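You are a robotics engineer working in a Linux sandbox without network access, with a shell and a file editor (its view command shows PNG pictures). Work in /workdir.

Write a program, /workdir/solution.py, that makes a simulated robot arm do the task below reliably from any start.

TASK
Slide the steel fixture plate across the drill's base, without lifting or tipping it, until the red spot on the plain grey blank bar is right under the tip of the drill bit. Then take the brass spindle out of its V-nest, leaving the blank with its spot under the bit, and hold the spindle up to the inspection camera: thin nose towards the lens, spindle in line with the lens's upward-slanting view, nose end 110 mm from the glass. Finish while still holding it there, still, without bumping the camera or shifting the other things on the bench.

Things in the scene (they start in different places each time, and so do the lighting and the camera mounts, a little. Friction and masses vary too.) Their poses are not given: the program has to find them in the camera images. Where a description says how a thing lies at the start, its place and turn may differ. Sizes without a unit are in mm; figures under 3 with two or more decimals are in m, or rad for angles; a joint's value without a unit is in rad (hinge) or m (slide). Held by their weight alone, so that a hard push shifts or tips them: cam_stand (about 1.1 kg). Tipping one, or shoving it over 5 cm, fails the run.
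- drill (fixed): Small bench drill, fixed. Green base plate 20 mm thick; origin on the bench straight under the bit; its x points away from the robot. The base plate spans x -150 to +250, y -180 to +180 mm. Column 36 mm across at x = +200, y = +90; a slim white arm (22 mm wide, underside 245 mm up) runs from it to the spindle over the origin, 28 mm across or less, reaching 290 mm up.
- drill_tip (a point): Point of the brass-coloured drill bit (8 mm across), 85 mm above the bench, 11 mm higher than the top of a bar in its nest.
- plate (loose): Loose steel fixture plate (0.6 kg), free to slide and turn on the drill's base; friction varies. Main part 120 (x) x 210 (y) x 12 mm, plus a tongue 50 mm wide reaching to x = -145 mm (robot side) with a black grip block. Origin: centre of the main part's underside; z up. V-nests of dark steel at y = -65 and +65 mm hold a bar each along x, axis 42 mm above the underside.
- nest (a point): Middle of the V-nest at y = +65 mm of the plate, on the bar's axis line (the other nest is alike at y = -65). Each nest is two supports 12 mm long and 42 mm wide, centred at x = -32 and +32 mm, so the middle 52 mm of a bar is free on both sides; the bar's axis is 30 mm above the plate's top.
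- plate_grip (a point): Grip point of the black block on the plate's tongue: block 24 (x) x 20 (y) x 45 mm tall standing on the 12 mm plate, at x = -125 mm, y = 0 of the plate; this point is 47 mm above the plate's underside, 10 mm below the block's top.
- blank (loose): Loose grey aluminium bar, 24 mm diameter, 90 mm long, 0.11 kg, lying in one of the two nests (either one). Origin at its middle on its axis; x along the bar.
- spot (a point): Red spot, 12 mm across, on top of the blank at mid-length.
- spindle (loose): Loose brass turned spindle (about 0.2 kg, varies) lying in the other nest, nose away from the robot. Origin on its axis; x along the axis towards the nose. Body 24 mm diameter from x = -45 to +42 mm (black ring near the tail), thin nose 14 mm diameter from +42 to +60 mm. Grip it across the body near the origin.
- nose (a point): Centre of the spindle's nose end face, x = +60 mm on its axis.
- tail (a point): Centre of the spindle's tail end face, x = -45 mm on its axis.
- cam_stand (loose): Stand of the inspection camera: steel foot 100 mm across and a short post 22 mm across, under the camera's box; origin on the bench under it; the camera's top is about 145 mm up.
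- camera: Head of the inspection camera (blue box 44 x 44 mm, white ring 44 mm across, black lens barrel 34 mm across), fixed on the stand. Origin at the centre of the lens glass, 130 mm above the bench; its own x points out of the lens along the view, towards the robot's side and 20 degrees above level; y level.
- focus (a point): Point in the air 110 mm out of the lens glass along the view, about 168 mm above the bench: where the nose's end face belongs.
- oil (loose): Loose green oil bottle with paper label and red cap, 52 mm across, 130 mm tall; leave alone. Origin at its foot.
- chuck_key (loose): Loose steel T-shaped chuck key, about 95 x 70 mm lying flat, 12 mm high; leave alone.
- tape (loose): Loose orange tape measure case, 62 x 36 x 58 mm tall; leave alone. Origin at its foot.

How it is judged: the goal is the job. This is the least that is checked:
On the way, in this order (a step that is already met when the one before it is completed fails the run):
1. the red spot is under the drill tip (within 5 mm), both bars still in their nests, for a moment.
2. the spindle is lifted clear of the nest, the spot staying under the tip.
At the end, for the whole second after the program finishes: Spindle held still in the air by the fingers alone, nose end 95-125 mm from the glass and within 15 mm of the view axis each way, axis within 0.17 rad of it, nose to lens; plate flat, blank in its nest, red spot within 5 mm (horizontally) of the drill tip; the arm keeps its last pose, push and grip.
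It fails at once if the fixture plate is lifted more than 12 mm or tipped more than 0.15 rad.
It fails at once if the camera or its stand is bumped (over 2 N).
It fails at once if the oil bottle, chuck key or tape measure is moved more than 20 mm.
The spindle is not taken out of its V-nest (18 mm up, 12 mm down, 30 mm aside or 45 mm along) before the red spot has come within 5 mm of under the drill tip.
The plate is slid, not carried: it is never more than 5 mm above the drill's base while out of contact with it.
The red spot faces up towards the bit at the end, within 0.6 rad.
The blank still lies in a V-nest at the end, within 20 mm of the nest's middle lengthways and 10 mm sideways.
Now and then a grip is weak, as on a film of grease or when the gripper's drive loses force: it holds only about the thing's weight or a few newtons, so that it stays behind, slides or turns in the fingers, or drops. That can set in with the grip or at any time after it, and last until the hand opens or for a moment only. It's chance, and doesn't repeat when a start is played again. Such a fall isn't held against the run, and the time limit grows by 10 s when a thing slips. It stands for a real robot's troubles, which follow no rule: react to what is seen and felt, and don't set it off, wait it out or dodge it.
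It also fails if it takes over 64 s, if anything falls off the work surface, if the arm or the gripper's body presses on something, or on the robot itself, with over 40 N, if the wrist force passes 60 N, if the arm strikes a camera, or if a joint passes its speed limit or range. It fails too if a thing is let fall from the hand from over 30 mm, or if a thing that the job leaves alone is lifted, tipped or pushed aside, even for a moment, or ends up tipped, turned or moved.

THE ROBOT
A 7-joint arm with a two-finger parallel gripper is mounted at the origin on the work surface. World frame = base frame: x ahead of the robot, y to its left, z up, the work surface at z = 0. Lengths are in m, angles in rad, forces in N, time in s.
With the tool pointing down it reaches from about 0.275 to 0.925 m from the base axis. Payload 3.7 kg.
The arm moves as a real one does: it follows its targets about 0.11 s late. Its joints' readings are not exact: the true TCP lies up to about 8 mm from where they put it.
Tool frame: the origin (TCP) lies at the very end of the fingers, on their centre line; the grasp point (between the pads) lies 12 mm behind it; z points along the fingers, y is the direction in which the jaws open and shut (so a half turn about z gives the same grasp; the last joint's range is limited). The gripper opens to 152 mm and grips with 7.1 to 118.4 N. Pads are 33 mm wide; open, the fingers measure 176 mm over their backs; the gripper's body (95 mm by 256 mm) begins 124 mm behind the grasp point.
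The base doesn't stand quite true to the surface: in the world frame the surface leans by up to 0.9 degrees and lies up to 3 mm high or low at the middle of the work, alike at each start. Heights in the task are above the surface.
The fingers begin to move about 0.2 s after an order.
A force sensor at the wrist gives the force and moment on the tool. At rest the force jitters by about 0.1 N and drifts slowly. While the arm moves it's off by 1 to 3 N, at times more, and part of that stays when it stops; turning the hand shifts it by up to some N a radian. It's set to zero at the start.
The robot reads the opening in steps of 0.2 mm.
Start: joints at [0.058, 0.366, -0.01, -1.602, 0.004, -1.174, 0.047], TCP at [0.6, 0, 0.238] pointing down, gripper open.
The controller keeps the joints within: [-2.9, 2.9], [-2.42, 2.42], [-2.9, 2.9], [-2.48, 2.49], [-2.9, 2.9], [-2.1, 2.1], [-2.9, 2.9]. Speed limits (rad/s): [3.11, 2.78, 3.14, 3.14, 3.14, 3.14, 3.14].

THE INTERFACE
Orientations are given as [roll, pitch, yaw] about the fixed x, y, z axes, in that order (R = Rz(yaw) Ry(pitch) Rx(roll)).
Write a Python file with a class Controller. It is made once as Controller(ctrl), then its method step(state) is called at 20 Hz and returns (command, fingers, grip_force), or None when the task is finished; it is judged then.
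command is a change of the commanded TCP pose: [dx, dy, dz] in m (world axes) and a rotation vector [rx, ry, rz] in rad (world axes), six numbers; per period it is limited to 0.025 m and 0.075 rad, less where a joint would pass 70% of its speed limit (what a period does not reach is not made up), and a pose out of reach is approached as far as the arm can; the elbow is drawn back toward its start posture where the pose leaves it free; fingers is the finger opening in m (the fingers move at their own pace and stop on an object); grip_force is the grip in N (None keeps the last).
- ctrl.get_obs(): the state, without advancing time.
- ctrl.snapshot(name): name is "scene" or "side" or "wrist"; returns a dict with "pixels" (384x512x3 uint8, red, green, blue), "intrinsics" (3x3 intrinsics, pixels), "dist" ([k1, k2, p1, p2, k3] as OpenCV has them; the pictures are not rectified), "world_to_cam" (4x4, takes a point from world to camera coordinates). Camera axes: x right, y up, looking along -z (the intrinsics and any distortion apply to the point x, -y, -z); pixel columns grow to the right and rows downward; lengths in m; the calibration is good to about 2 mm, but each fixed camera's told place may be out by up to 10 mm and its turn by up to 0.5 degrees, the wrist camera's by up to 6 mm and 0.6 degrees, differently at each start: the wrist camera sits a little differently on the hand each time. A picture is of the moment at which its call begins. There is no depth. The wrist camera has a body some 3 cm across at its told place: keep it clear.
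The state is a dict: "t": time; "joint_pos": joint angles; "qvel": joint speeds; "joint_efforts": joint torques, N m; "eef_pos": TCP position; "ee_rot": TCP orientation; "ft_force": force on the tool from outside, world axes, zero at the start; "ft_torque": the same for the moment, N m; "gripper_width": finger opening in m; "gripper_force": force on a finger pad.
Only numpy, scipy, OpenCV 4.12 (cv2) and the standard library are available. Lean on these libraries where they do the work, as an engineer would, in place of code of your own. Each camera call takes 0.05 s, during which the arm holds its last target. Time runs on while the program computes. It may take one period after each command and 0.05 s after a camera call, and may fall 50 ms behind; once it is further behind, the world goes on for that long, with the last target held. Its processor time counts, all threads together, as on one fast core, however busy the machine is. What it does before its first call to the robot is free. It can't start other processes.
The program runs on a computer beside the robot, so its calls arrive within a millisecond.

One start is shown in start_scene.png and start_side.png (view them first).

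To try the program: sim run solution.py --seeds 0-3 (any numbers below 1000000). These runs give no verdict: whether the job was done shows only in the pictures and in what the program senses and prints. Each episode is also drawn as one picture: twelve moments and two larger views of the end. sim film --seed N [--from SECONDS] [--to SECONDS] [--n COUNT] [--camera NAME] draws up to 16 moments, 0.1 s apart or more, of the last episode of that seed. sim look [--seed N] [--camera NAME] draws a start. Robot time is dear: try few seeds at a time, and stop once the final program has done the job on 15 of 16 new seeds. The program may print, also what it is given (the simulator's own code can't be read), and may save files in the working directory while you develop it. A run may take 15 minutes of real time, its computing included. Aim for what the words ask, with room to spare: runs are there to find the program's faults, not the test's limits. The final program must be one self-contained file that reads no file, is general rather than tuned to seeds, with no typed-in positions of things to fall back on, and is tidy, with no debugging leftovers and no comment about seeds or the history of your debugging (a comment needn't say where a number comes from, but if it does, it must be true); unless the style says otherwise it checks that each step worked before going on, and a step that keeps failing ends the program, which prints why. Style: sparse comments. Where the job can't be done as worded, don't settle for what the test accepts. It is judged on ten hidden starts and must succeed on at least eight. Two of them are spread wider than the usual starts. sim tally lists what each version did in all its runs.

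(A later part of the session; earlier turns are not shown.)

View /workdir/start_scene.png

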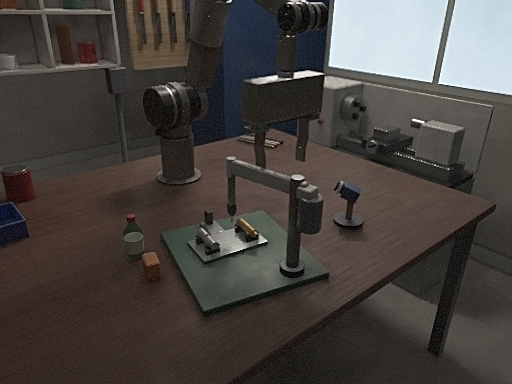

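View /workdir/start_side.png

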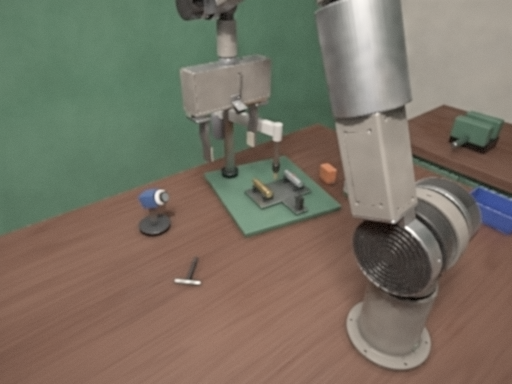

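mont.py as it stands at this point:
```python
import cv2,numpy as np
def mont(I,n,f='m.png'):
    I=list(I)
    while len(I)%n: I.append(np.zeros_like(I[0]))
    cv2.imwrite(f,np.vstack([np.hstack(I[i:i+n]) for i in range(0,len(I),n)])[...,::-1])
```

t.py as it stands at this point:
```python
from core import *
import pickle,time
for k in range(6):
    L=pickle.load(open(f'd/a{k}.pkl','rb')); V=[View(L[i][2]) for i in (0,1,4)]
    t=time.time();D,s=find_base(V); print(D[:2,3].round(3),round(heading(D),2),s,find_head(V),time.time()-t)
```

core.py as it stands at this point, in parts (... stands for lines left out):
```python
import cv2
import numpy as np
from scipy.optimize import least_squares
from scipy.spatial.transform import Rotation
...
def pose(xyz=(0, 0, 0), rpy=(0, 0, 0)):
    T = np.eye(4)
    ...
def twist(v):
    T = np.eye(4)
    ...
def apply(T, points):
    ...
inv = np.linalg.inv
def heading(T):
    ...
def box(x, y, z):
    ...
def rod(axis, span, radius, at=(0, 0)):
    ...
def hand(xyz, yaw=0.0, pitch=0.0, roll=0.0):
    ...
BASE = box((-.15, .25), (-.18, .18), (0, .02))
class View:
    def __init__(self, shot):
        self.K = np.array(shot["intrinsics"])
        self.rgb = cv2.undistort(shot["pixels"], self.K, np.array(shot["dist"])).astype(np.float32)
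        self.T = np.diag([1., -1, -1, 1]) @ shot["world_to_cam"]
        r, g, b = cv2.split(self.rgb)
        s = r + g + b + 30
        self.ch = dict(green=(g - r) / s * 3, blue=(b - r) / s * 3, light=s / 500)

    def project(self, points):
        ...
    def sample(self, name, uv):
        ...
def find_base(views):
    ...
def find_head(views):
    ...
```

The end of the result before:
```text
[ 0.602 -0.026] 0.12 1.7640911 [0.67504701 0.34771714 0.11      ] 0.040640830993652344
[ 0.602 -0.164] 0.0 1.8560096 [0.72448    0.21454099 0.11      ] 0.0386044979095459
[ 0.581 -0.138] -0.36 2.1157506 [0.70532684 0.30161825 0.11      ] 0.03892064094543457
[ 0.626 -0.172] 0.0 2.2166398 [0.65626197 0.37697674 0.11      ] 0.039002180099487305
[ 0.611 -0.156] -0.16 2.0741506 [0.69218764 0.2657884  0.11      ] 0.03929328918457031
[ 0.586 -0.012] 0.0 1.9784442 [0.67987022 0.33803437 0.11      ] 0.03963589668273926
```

```bash
cd /workdir; for s in 0 2 3 6 7 8; do sim run probe.py --seeds $s | head -2; done
python3 -c "
import pickle;from mont import *
for j,ks in enumerate([(0,1,2),(3,4,5)]):
  L=[[l[2]['pixels'][:300] for l in pickle.load(open(f'd/b{k}.pkl','rb')) if l[0]=='wrist'] for k in ks]
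  mont([L[k][i] for i in range(6) for k in range(3)],3,f'm{j}.png')"
```

View /workdir/m0.png

View /workdir/m1.png

```text
seed 0: ran (11.3 s)
  peaks (forces smoothed over 0.04 s; joint_speed as a share of its limit): {'wrist_N': 2.57, 'joint_speed': 0.7}
seed 2: ran (11.3 s)
  peaks (forces smoothed over 0.04 s; joint_speed as a share of its limit): {'wrist_N': 3.29, 'joint_speed': 0.68}
seed 3: ran (11.3 s)
  peaks (forces smoothed over 0.04 s; joint_speed as a share of its limit): {'wrist_N': 3.44, 'joint_speed': 0.71}
seed 6: ran (11.3 s)
  peaks (forces smoothed over 0.04 s; joint_speed as a share of its limit): {'wrist_N': 2.89, 'joint_speed': 0.7}
seed 7: ran (11.3 s)
  peaks (forces smoothed over 0.04 s; joint_speed as a share of its limit): {'wrist_N': 2.78, 'joint_speed': 0.7}
seed 8: ran (11.3 s)
  peaks (forces smoothed over 0.04 s; joint_speed as a share of its limit): {'wrist_N': 2.75, 'joint_speed': 0.7}
```

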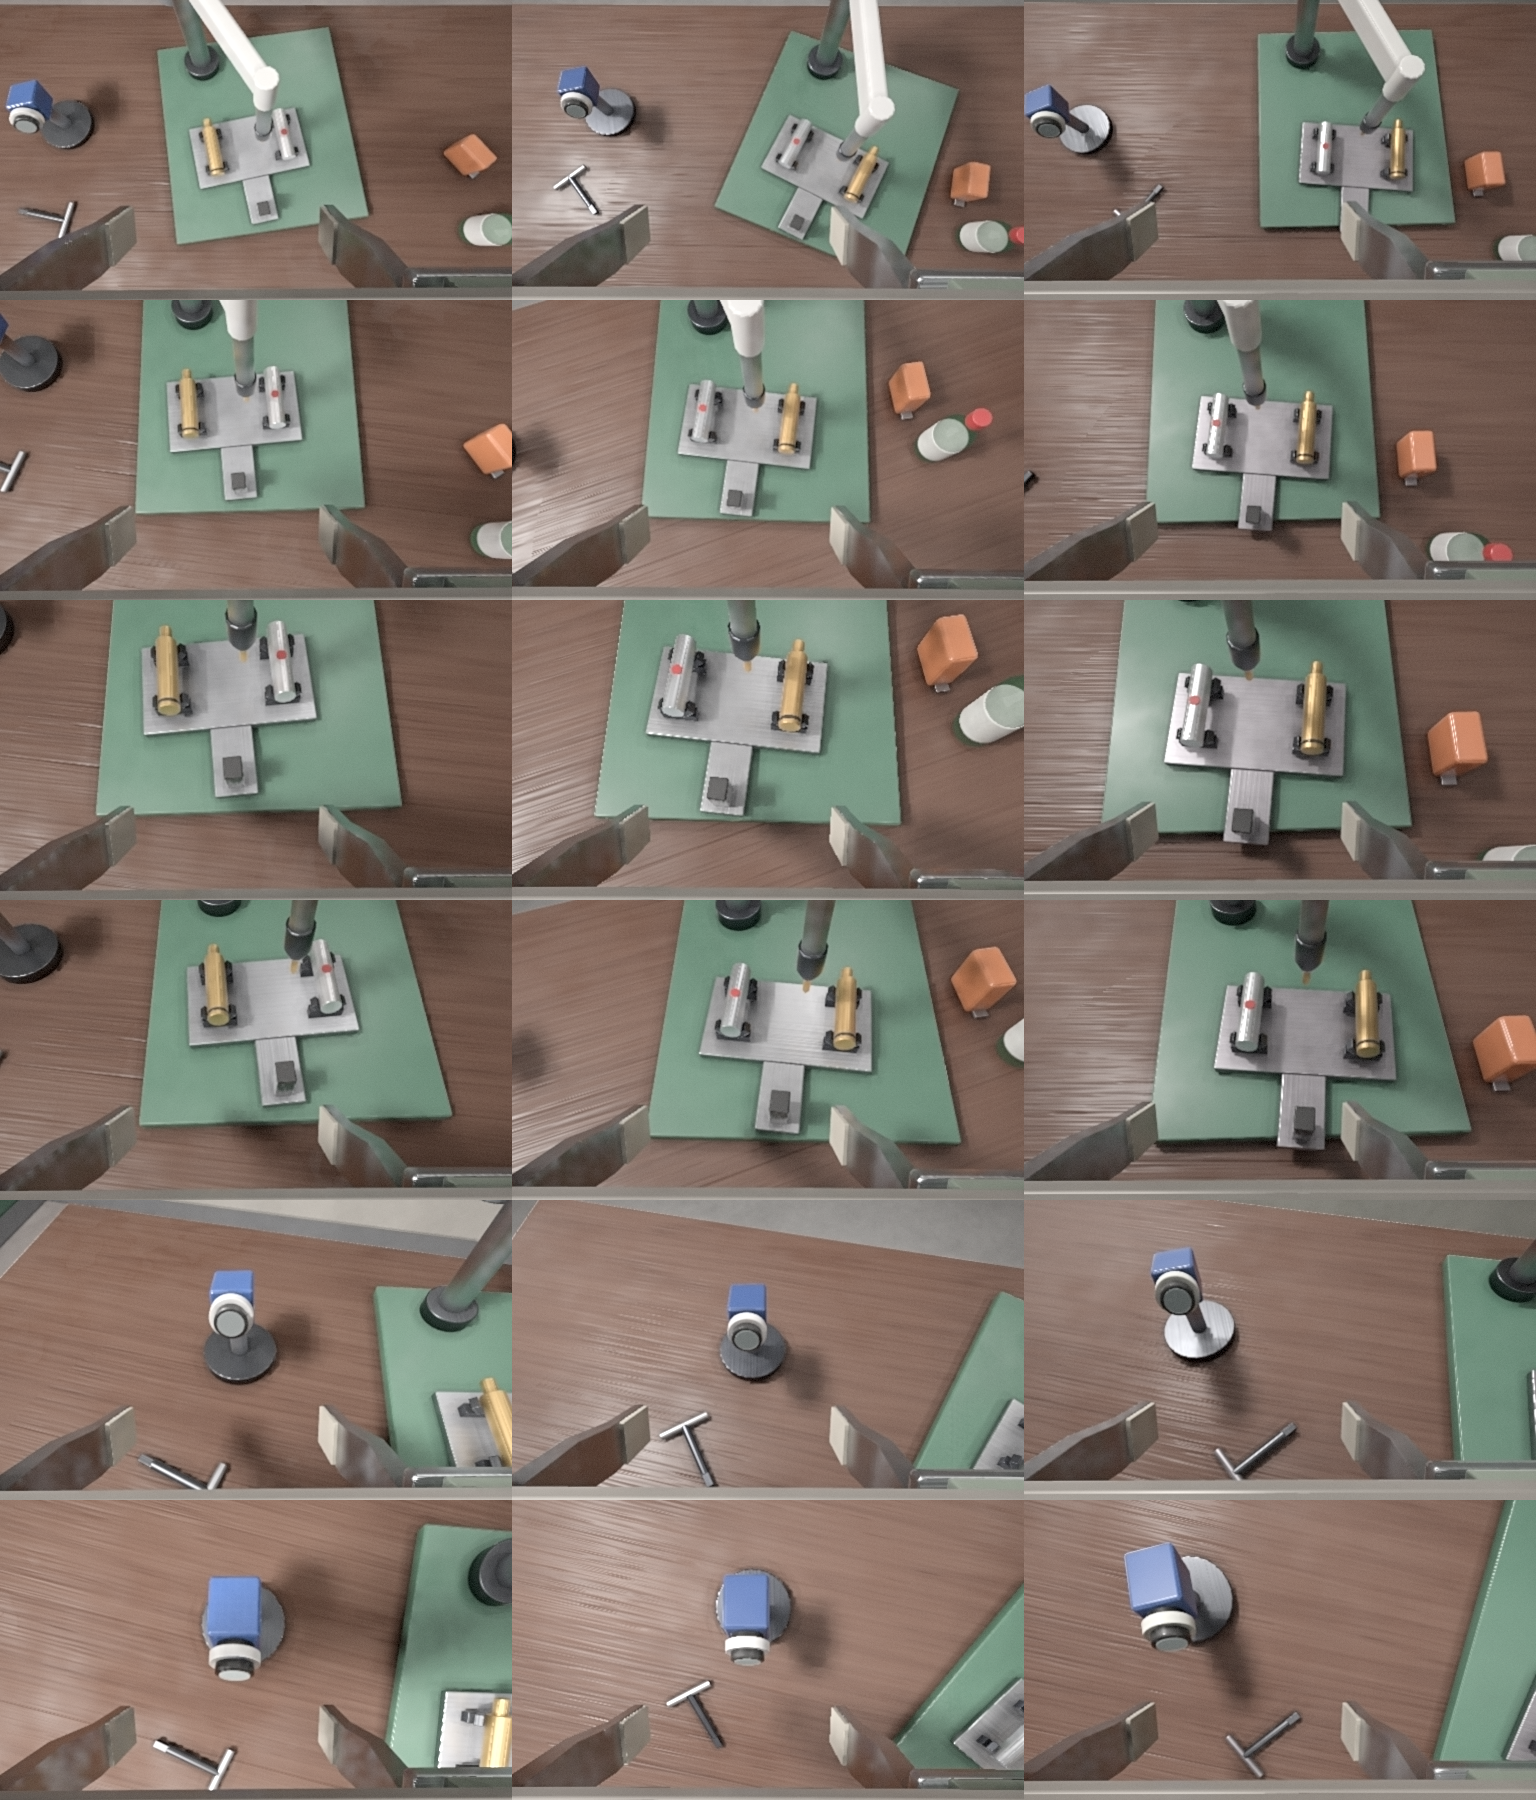

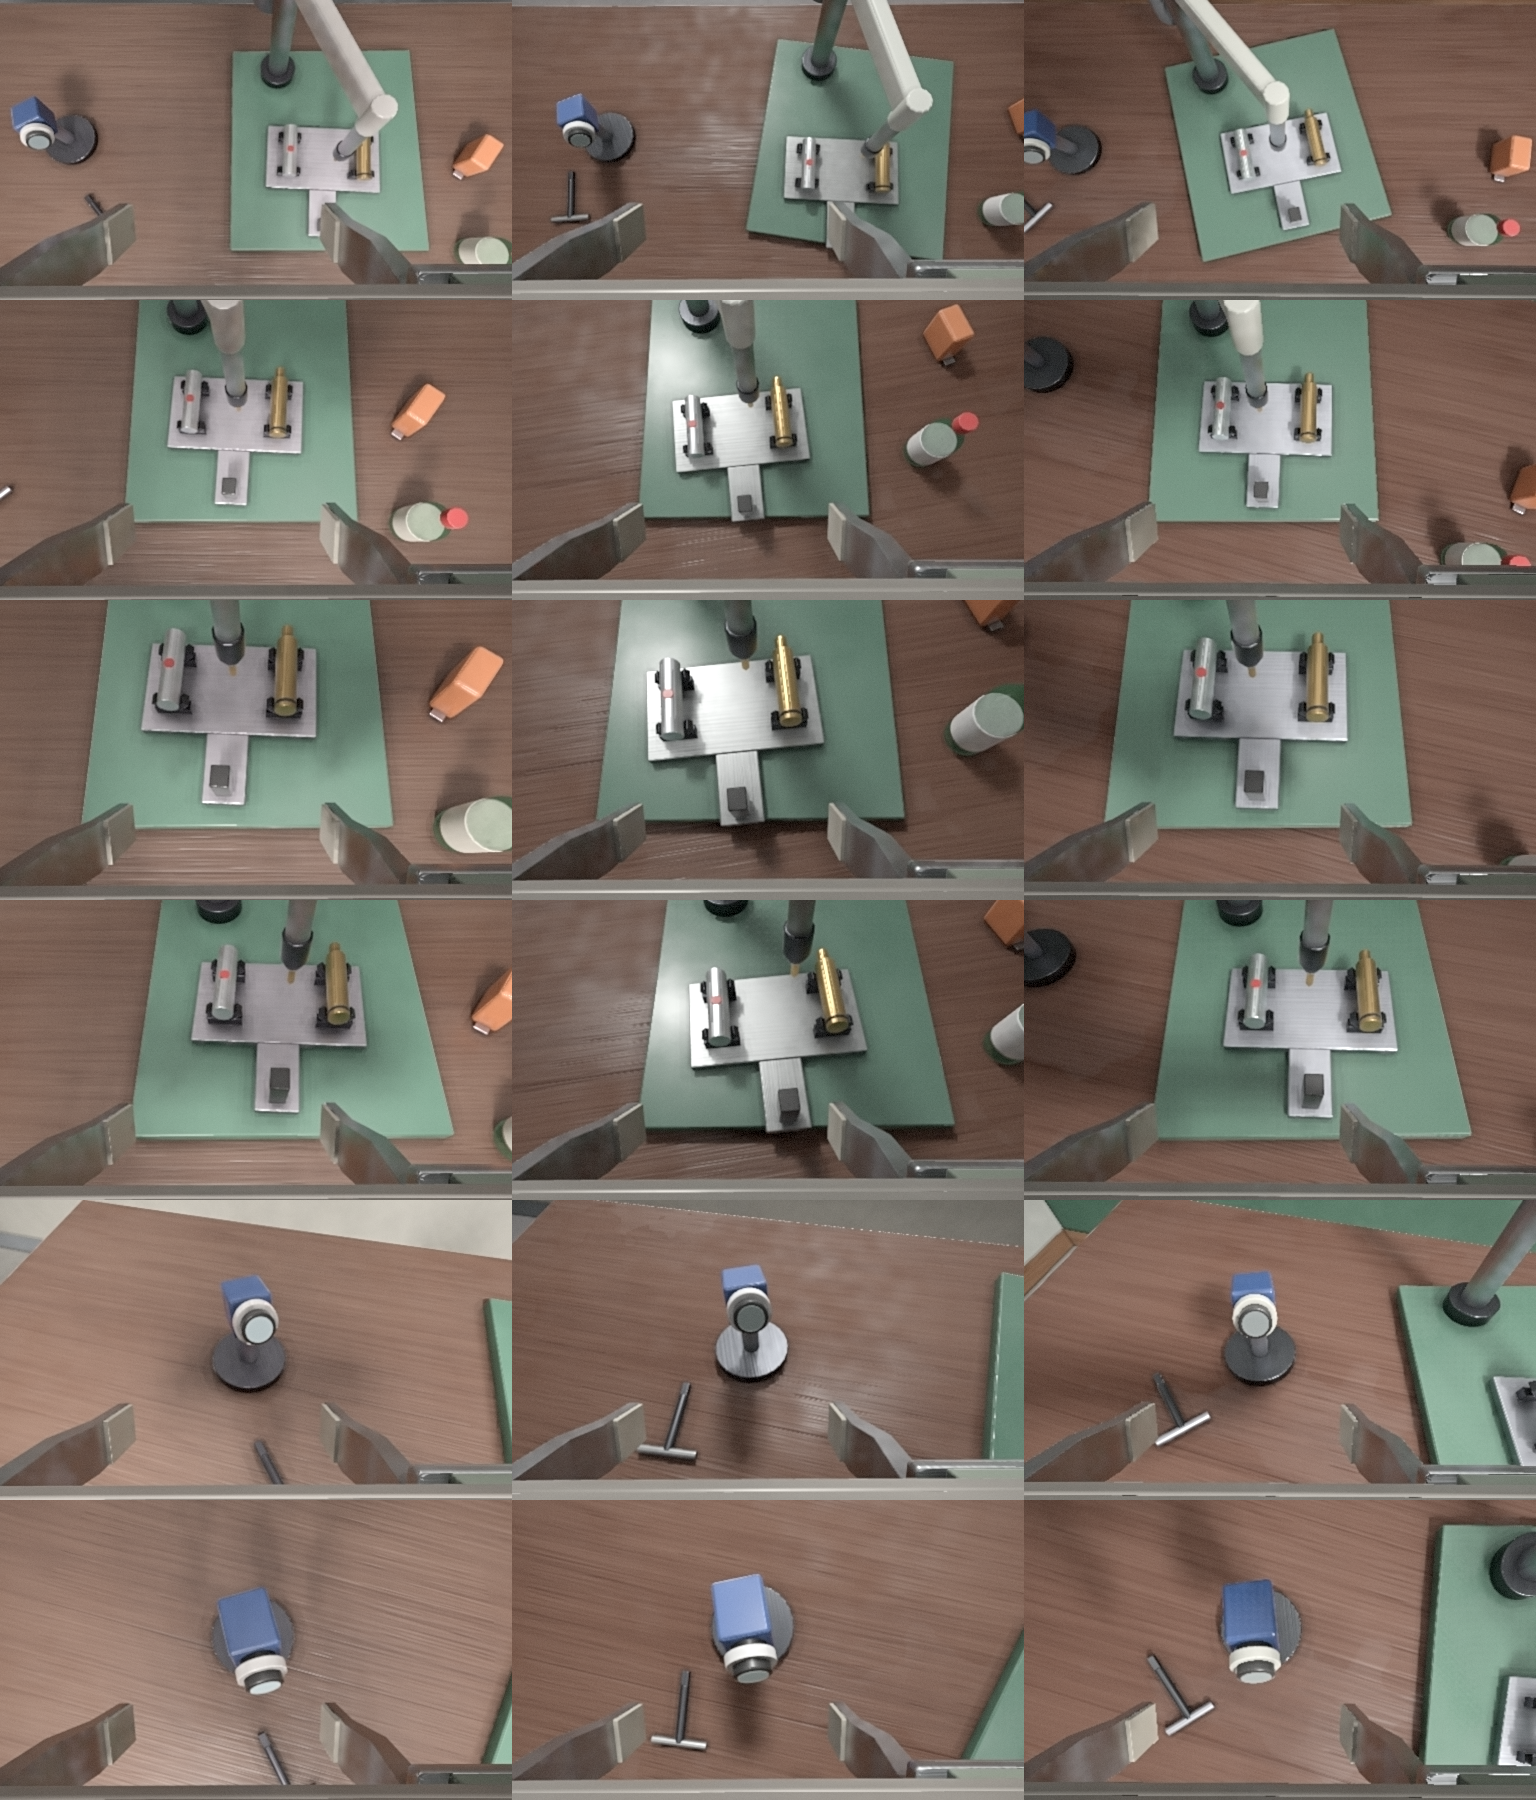

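```bash
cd /workdir; python3 - <<'E'
s=open('core.py').read()
s=s.replace('''        self.ch = dict(green=(g - r) / s * 3, blue=(b - r) / s * 3, light=s / 500)
''','''        self.ch = dict(green=(g - r) / s * 3, blue=(b - r) / s * 3, paint=g - r, steel=2 * r - g,
                       head=b - (r + g) / 2, brass=g - b, light=s / 3, dark=-s / 3)
''')
s+='''

def outline(view, solid, spacing=3.0):
    uv = view.project(solid)
    i = cv2.convexHull(uv.astype(np.float32), returnPoints=False)[:, 0]
    j = np.roll(i, -1)
    d = uv[j] - uv[i]
    length = np.linalg.norm(d, axis=1) + 1e-9
    end = np.cumsum(length)
    s = np.arange(spacing / 2, end[-1], max(spacing, end[-1] / 250))
    k = np.searchsorted(end, s)
    u = ((end[k] - s) / length[k])[:, None]
    return solid[i[k]] * u + solid[j[k]] * (1 - u), d[k][:, ::-1] * (1, -1) / length[k, None]


def cover(view, solids, grow=2):
    mask = np.zeros(view.rgb.shape[:2], np.uint8)
    for solid in solids:
        if apply(view.T, solid)[:, 2].min() > .01:
            hull = cv2.convexHull(np.round(view.project(solid)).astype(np.int32))
            cv2.fillConvexPoly(mask, hull, 1)
    return cv2.dilate(mask, np.ones((2 * grow + 1,) * 2, np.uint8))


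def match(view, T, part, reach, others):
    solid, channel, hidden = part
    points, normal = outline(view, apply(T, solid))
    uv = view.project(points)
    mask = cover(view, [apply(T, h) for h in hidden] + others + view.own)
    keep = np.all((uv > 3) & (uv < np.array(mask.shape[::-1]) - 4), axis=1)
    keep[keep] = mask[tuple(np.round(uv[keep]).astype(int).T[::-1])] == 0
    points, normal, uv = points[keep], normal[keep], uv[keep]
    if not len(uv):
        return np.zeros((0, 6)), 0
    offsets = np.arange(-reach - 1.5, reach + 1.6, .5)
    line = uv[:, None] + offsets[:, None] * normal[:, None]
    along = normal[:, None, ::-1] * (1, -1)
    profile = sum(view.sample(channel, line + k * along) for k in (-1, 0, 1)) / 3
    fall = profile[:, :-4] - profile[:, 4:]
    offsets = offsets[2:-2]
    k = 1 + np.argmax((fall * (1 - .4 * (offsets / reach) ** 2))[:, 1:-1], axis=1)
    a, b, c = (fall[np.arange(len(k)), k + m] for m in (-1, 0, 1))
    shift = offsets[k] + .5 * np.clip(.5 * (a - c) / np.minimum(a - 2 * b + c, -1e-6), -1, 1)
    rows = np.c_[apply(inv(T), points), normal, np.sum(uv * normal, axis=1) + shift]
    return rows[b > 6], len(uv)


def fit(views, parts, T, spread, reaches=(6, 3, 2), others=()):
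    spread = np.array(spread, float)
    free = spread > 0
    x = np.zeros(free.sum())

    def moved(x):
        v = np.zeros(6)
        v[free] = x * spread[free]
        return T @ twist(v)

    def errors(x):
        M = moved(x)
        return np.concatenate([np.sum(v.project(apply(M, r[:, :3])) * r[:, 3:5], axis=1) - r[:, 5]
                               for v, r in zip(views, rows)])

    for reach in reaches:
        found = [[match(v, moved(x), p, reach, list(others)) for p in parts] for v in views]
        rows = [np.vstack([r for r, _ in f]) for f in found]
        soft = .25 * reach

        def residual(x):
            e = errors(x)
            return np.r_[np.sign(e) * soft * np.sqrt(np.log1p((e / soft) ** 2)), x]

        x = least_squares(residual, x, method="lm", max_nfev=8, ftol=1e-3).x
    expected = sum(n for f in found for _, n in f)
    return moved(x), np.sum(np.abs(errors(x)) < 1) / max(expected, 20)
'''
open('core.py','w').write(s)
E
cat > t.py <<'E'
from core import *
from mont import mont
import pickle,time
np.set_printoptions(precision=4,suppress=True)
def own(st):
    T=pose(st['eef_pos'],st['ee_rot']); w=st['gripper_width']/2
    S=[box((-.05,.05),(-.13,.13),(-.137,-.136))]
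    for s in(-1,1):
        S+=[box((-.019,.019),(s*(w-.001),s*(w+.014)),(.002,-.04)), np.vstack([box((-.019,.019),(s*w,s*(w+.014)),(-.03,)),box((-.025,.025),(s*w,s*(w+.045)),(-.08,-.136))])]
    return [apply(T,s) for s in S]
def load(f):
    V=[]
    for n,st,sh in pickle.load(open(f,'rb')):
        v=View(sh); v.own=own(st) if n=='wrist' else []; v.st=st; V.append(v)
    return V
def draw(v,solids,c=None,size=(512,300),z=1,pts=()):
    im=v.rgb.astype(np.uint8)
    o=np.array([0,0]) if c is None else np.round(v.project(c)-np.array(size)/2).astype(int)
    im=cv2.warpAffine(im,np.array([[z,0,-z*o[0]],[0,z,-z*o[1]]],float),(size[0]*z,size[1]*z),flags=cv2.INTER_CUBIC)
    for s in solids:
        h=cv2.convexHull(np.round((v.project(s)-o)*z*16).astype(np.int32)); cv2.polylines(im,[h],True,(255,0,255),1,cv2.LINE_AA,4)
    for p in pts: cv2.drawMarker(im,tuple(np.round((v.project(p)-o)*z).astype(int).tolist()),(0,255,255),cv2.MARKER_CROSS,8)
    return im
if __name__=='__main__':
  I=[];J=[]
  for k in range(6):
    V=load(f'd/b{k}.pkl'); D,_=find_base(V[:3])
    t=time.time();D,q=fit(V[:1],[(BASE,'paint',[])],D,[.02,.02,.005,.015,.015,.05],(10,5,2)); print(k,D[:3,3],Rotation.from_matrix(D[:3,:3]).as_euler('xyz'),q,time.time()-t)
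    for v in V[3:6]:
        E,q=fit([v],[(BASE,'paint',[])],D,[.01,.01,.005,.005,.005,.02]); print('  ',E[:3,3],Rotation.from_matrix(E[:3,:3]).as_euler('xyz'),q)
        if v is V[4]: J.append(draw(v,v.own+[apply(E,BASE)]))
    I.append(draw(v,[apply(E,s) for s in (rod('z',(.085,.12),.004),rod('z',(.12,.15),.014))],apply(E,(0,0,.11)),(80,110),6,[apply(E,(0,0,z)) for z in np.arange(.085,.2,.01)]))
  mont(I,3);mont(J,3,'m0.png')
E
python3 t.py
```

View /workdir/m.png

View /workdir/m0.png

```text
0 [ 0.6075 -0.037   0.0023] [-0.0072 -0.0065  0.1448] 0.9053254437869822 0.009207487106323242
   [ 0.6076 -0.038   0.001 ] [-0.0073 -0.0066  0.1457] 1.0
   [ 0.6076 -0.0378  0.0003] [-0.0073 -0.0064  0.1473] 1.0
   [ 0.6075 -0.0371 -0.0003] [-0.0072 -0.008   0.1493] 1.0
1 [ 0.5756 -0.1476  0.0005] [-0.0099 -0.0113 -0.3888] 0.89937106918239 0.006980180740356445
   [ 0.5762 -0.1461 -0.0001] [-0.0099 -0.0136 -0.3884] 1.0
   [ 0.5769 -0.1445 -0.0016] [-0.0099 -0.0125 -0.3869] 1.0
   [ 0.5776 -0.1428 -0.0033] [-0.0097 -0.0117 -0.386 ] 1.0
2 [ 0.618  -0.1661  0.0048] [-0.0081 -0.0077  0.0207] 0.8837209302325582 0.006962776184082031
   [ 0.618  -0.1668  0.0043] [-0.0081 -0.0075  0.0215] 1.0
   [ 0.618  -0.1667  0.0043] [-0.0081 -0.0059  0.0232] 1.0
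   [ 0.618  -0.1665  0.004 ] [-0.0081 -0.008   0.0237] 1.0
3 [ 0.5733 -0.1591  0.0053] [-0.0117 -0.0084 -0.0001] 0.879746835443038 0.0067539215087890625
   [ 0.5733 -0.1595  0.005 ] [-0.0117 -0.0074  0.0004] 1.0
   [ 0.5733 -0.1591  0.0047] [-0.0117 -0.0068  0.0025] 1.0
   [ 0.5733 -0.1586  0.0043] [-0.0117 -0.0086  0.0036] 1.0
4 [ 0.5792 -0.1859  0.0042] [-0.0135 -0.007  -0.1568] 0.8867924528301887 0.007301807403564453
   [ 0.5793 -0.1853  0.0029] [-0.0135 -0.0081 -0.1551] 1.0
   [ 0.5795 -0.1839  0.0021] [-0.0135 -0.0071 -0.1544] 1.0
   [ 0.5796 -0.1833  0.0026] [-0.0134 -0.0071 -0.154 ] 1.0
5 [ 0.5908 -0.0241  0.0023] [-0.0159 -0.003   0.2406] 0.9079754601226994 0.006006956100463867
   [ 0.591  -0.0249  0.0004] [-0.016  -0.0031  0.2419] 1.0
   [ 0.5907 -0.0238  0.0002] [-0.016  -0.0038  0.2429] 1.0
   [ 0.5906 -0.023   0.0002] [-0.0159 -0.0052  0.2435] 1.0
```

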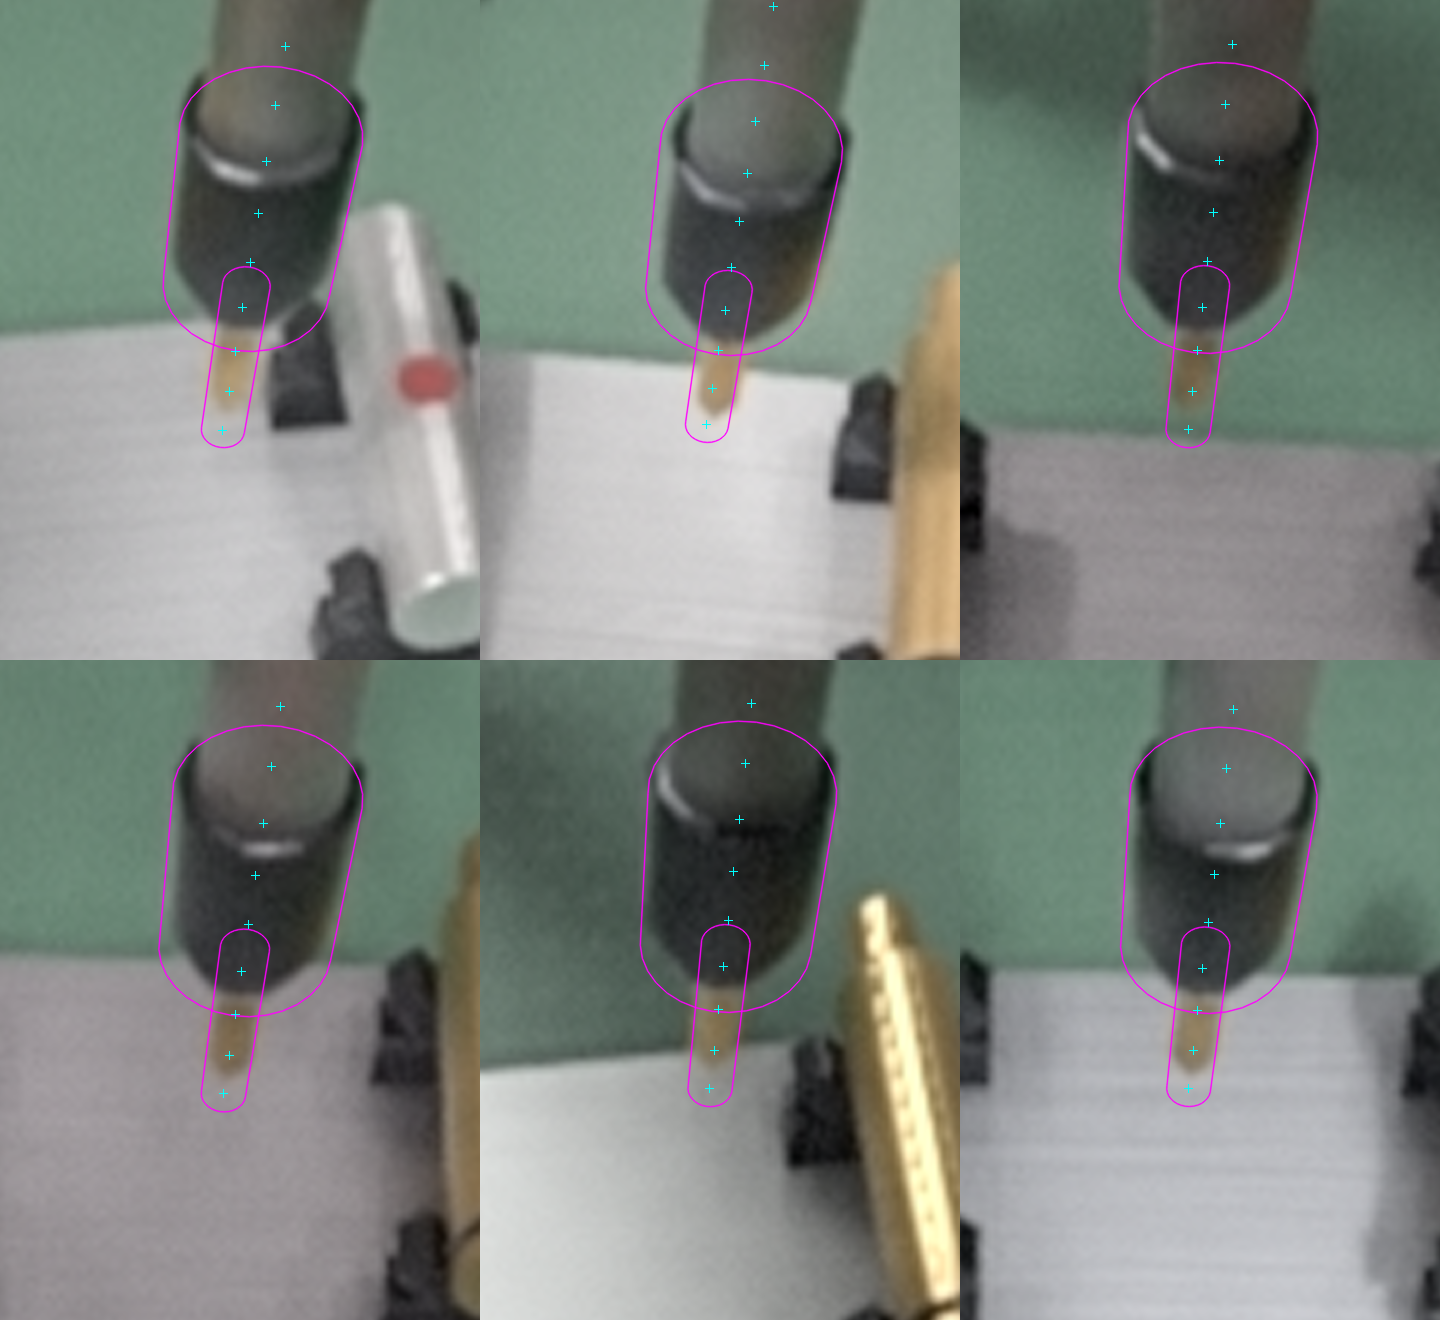

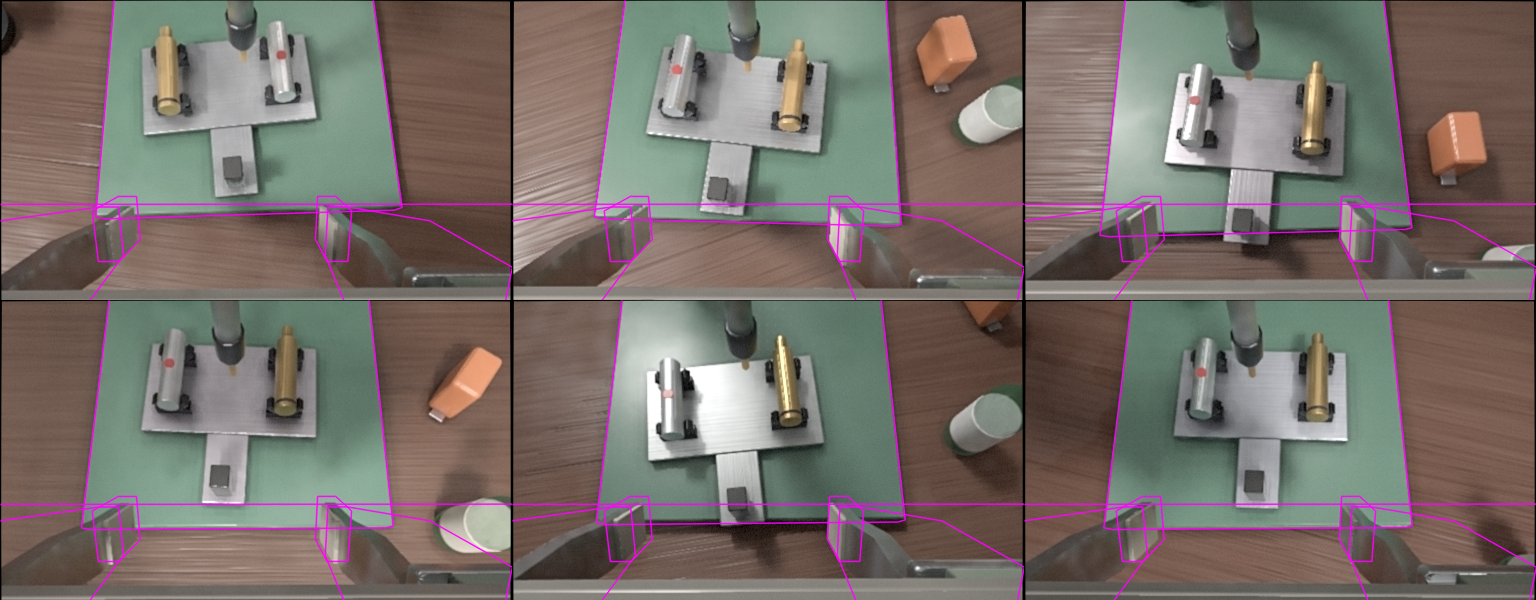

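```bash
cd /workdir; sed -i 's/box((-.05,.05),(-.13,.13),(-.137,-.136))/box((-.05,.021),(-.2,.2),(-.137,-.136))/; s/box((-.025,.025),(s\*w,s\*(w+.045))/box((-.022,.022),(s*w,s*(w+.04))/' t.py
cat > t2.py <<'E'
from t import *
I=[]
DR=[rod('z',(.093,.12),.004),np.vstack([rod('z',(.125,.153),.0135),rod('z',(.113,),.006)]),rod('z',(.15,.24),.011),rod('z',(.24,.29),.014)]
for k in (0,2,4):
    V=load(f'd/b{k}.pkl'); D,_=find_base(V[:3])
    D,q=fit(V[:1],[(BASE,'paint',[])],D,[.02,.02,.005,.015,.015,.05],(10,5,2))
    for i in (0,1,2,3,4,5):
        v=V[i];E,q=fit([v],[(BASE,'paint',[])],D,[.01,.01,.005,.005,.005,.02],(8,4,2)); print(i,(inv(D)@E)[:3,3],q)
        I.append(draw(v,[apply(E,s) for s in DR[1:]],apply(E,(0,0,.17 if i<4 else .13)),(66,130),5,[apply(E,(0,0,.085))]))
mont(I,6)
I=[]
R=pose(rpy=(0,-np.radians(20),0))
for k in range(6):
    V=load(f'd/b{k}.pkl'); D,_=find_base(V[:3]); H=find_head(V[:3])
    for v in V[-2:]: I.append(draw(v,[],H+(-.01,0,-.02),(100,130),4))
mont(I,4,'m0.png')
E
python3 t2.py
```

View /workdir/m.png

View /workdir/m0.png

```text
0 [-0.  0.  0.] 0.9301310043668122
1 [-0.0048  0.0158  0.0057] 0.7647058823529411
2 [ 0.0063  0.0026 -0.0172] 0.9256198347107438
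3 [ 0.0008 -0.001  -0.0012] 1.0
4 [ 0.0024 -0.0007 -0.002 ] 1.0
5 [ 0.0042 -0.0001 -0.0026] 0.9868421052631579
0 [-0.  0.  0.] 0.9018691588785047
1 [-0.0085  0.012  -0.0165] 0.896551724137931
2 [ 0.0112 -0.0013 -0.0003] 0.8990825688073395
3 [ 0.0006 -0.0006  0.0001] 0.9363057324840764
4 [ 0.002  -0.0004 -0.    ] 0.9147286821705426
5 [ 0.0042 -0.0001 -0.0003] 0.9014084507042254
0 [-0.      0.     -0.0001] 0.9108910891089109
1 [-0.0134  0.0199 -0.0066] 0.9166666666666666
2 [ 0.0181  0.0067 -0.0095] 0.9090909090909091
3 [ 0.0013  0.0007 -0.0009] 0.94375
4 [ 0.0036  0.0022 -0.0017] 0.9147286821705426
5 [ 0.0057  0.0028 -0.0013] 0.8936170212765957
```

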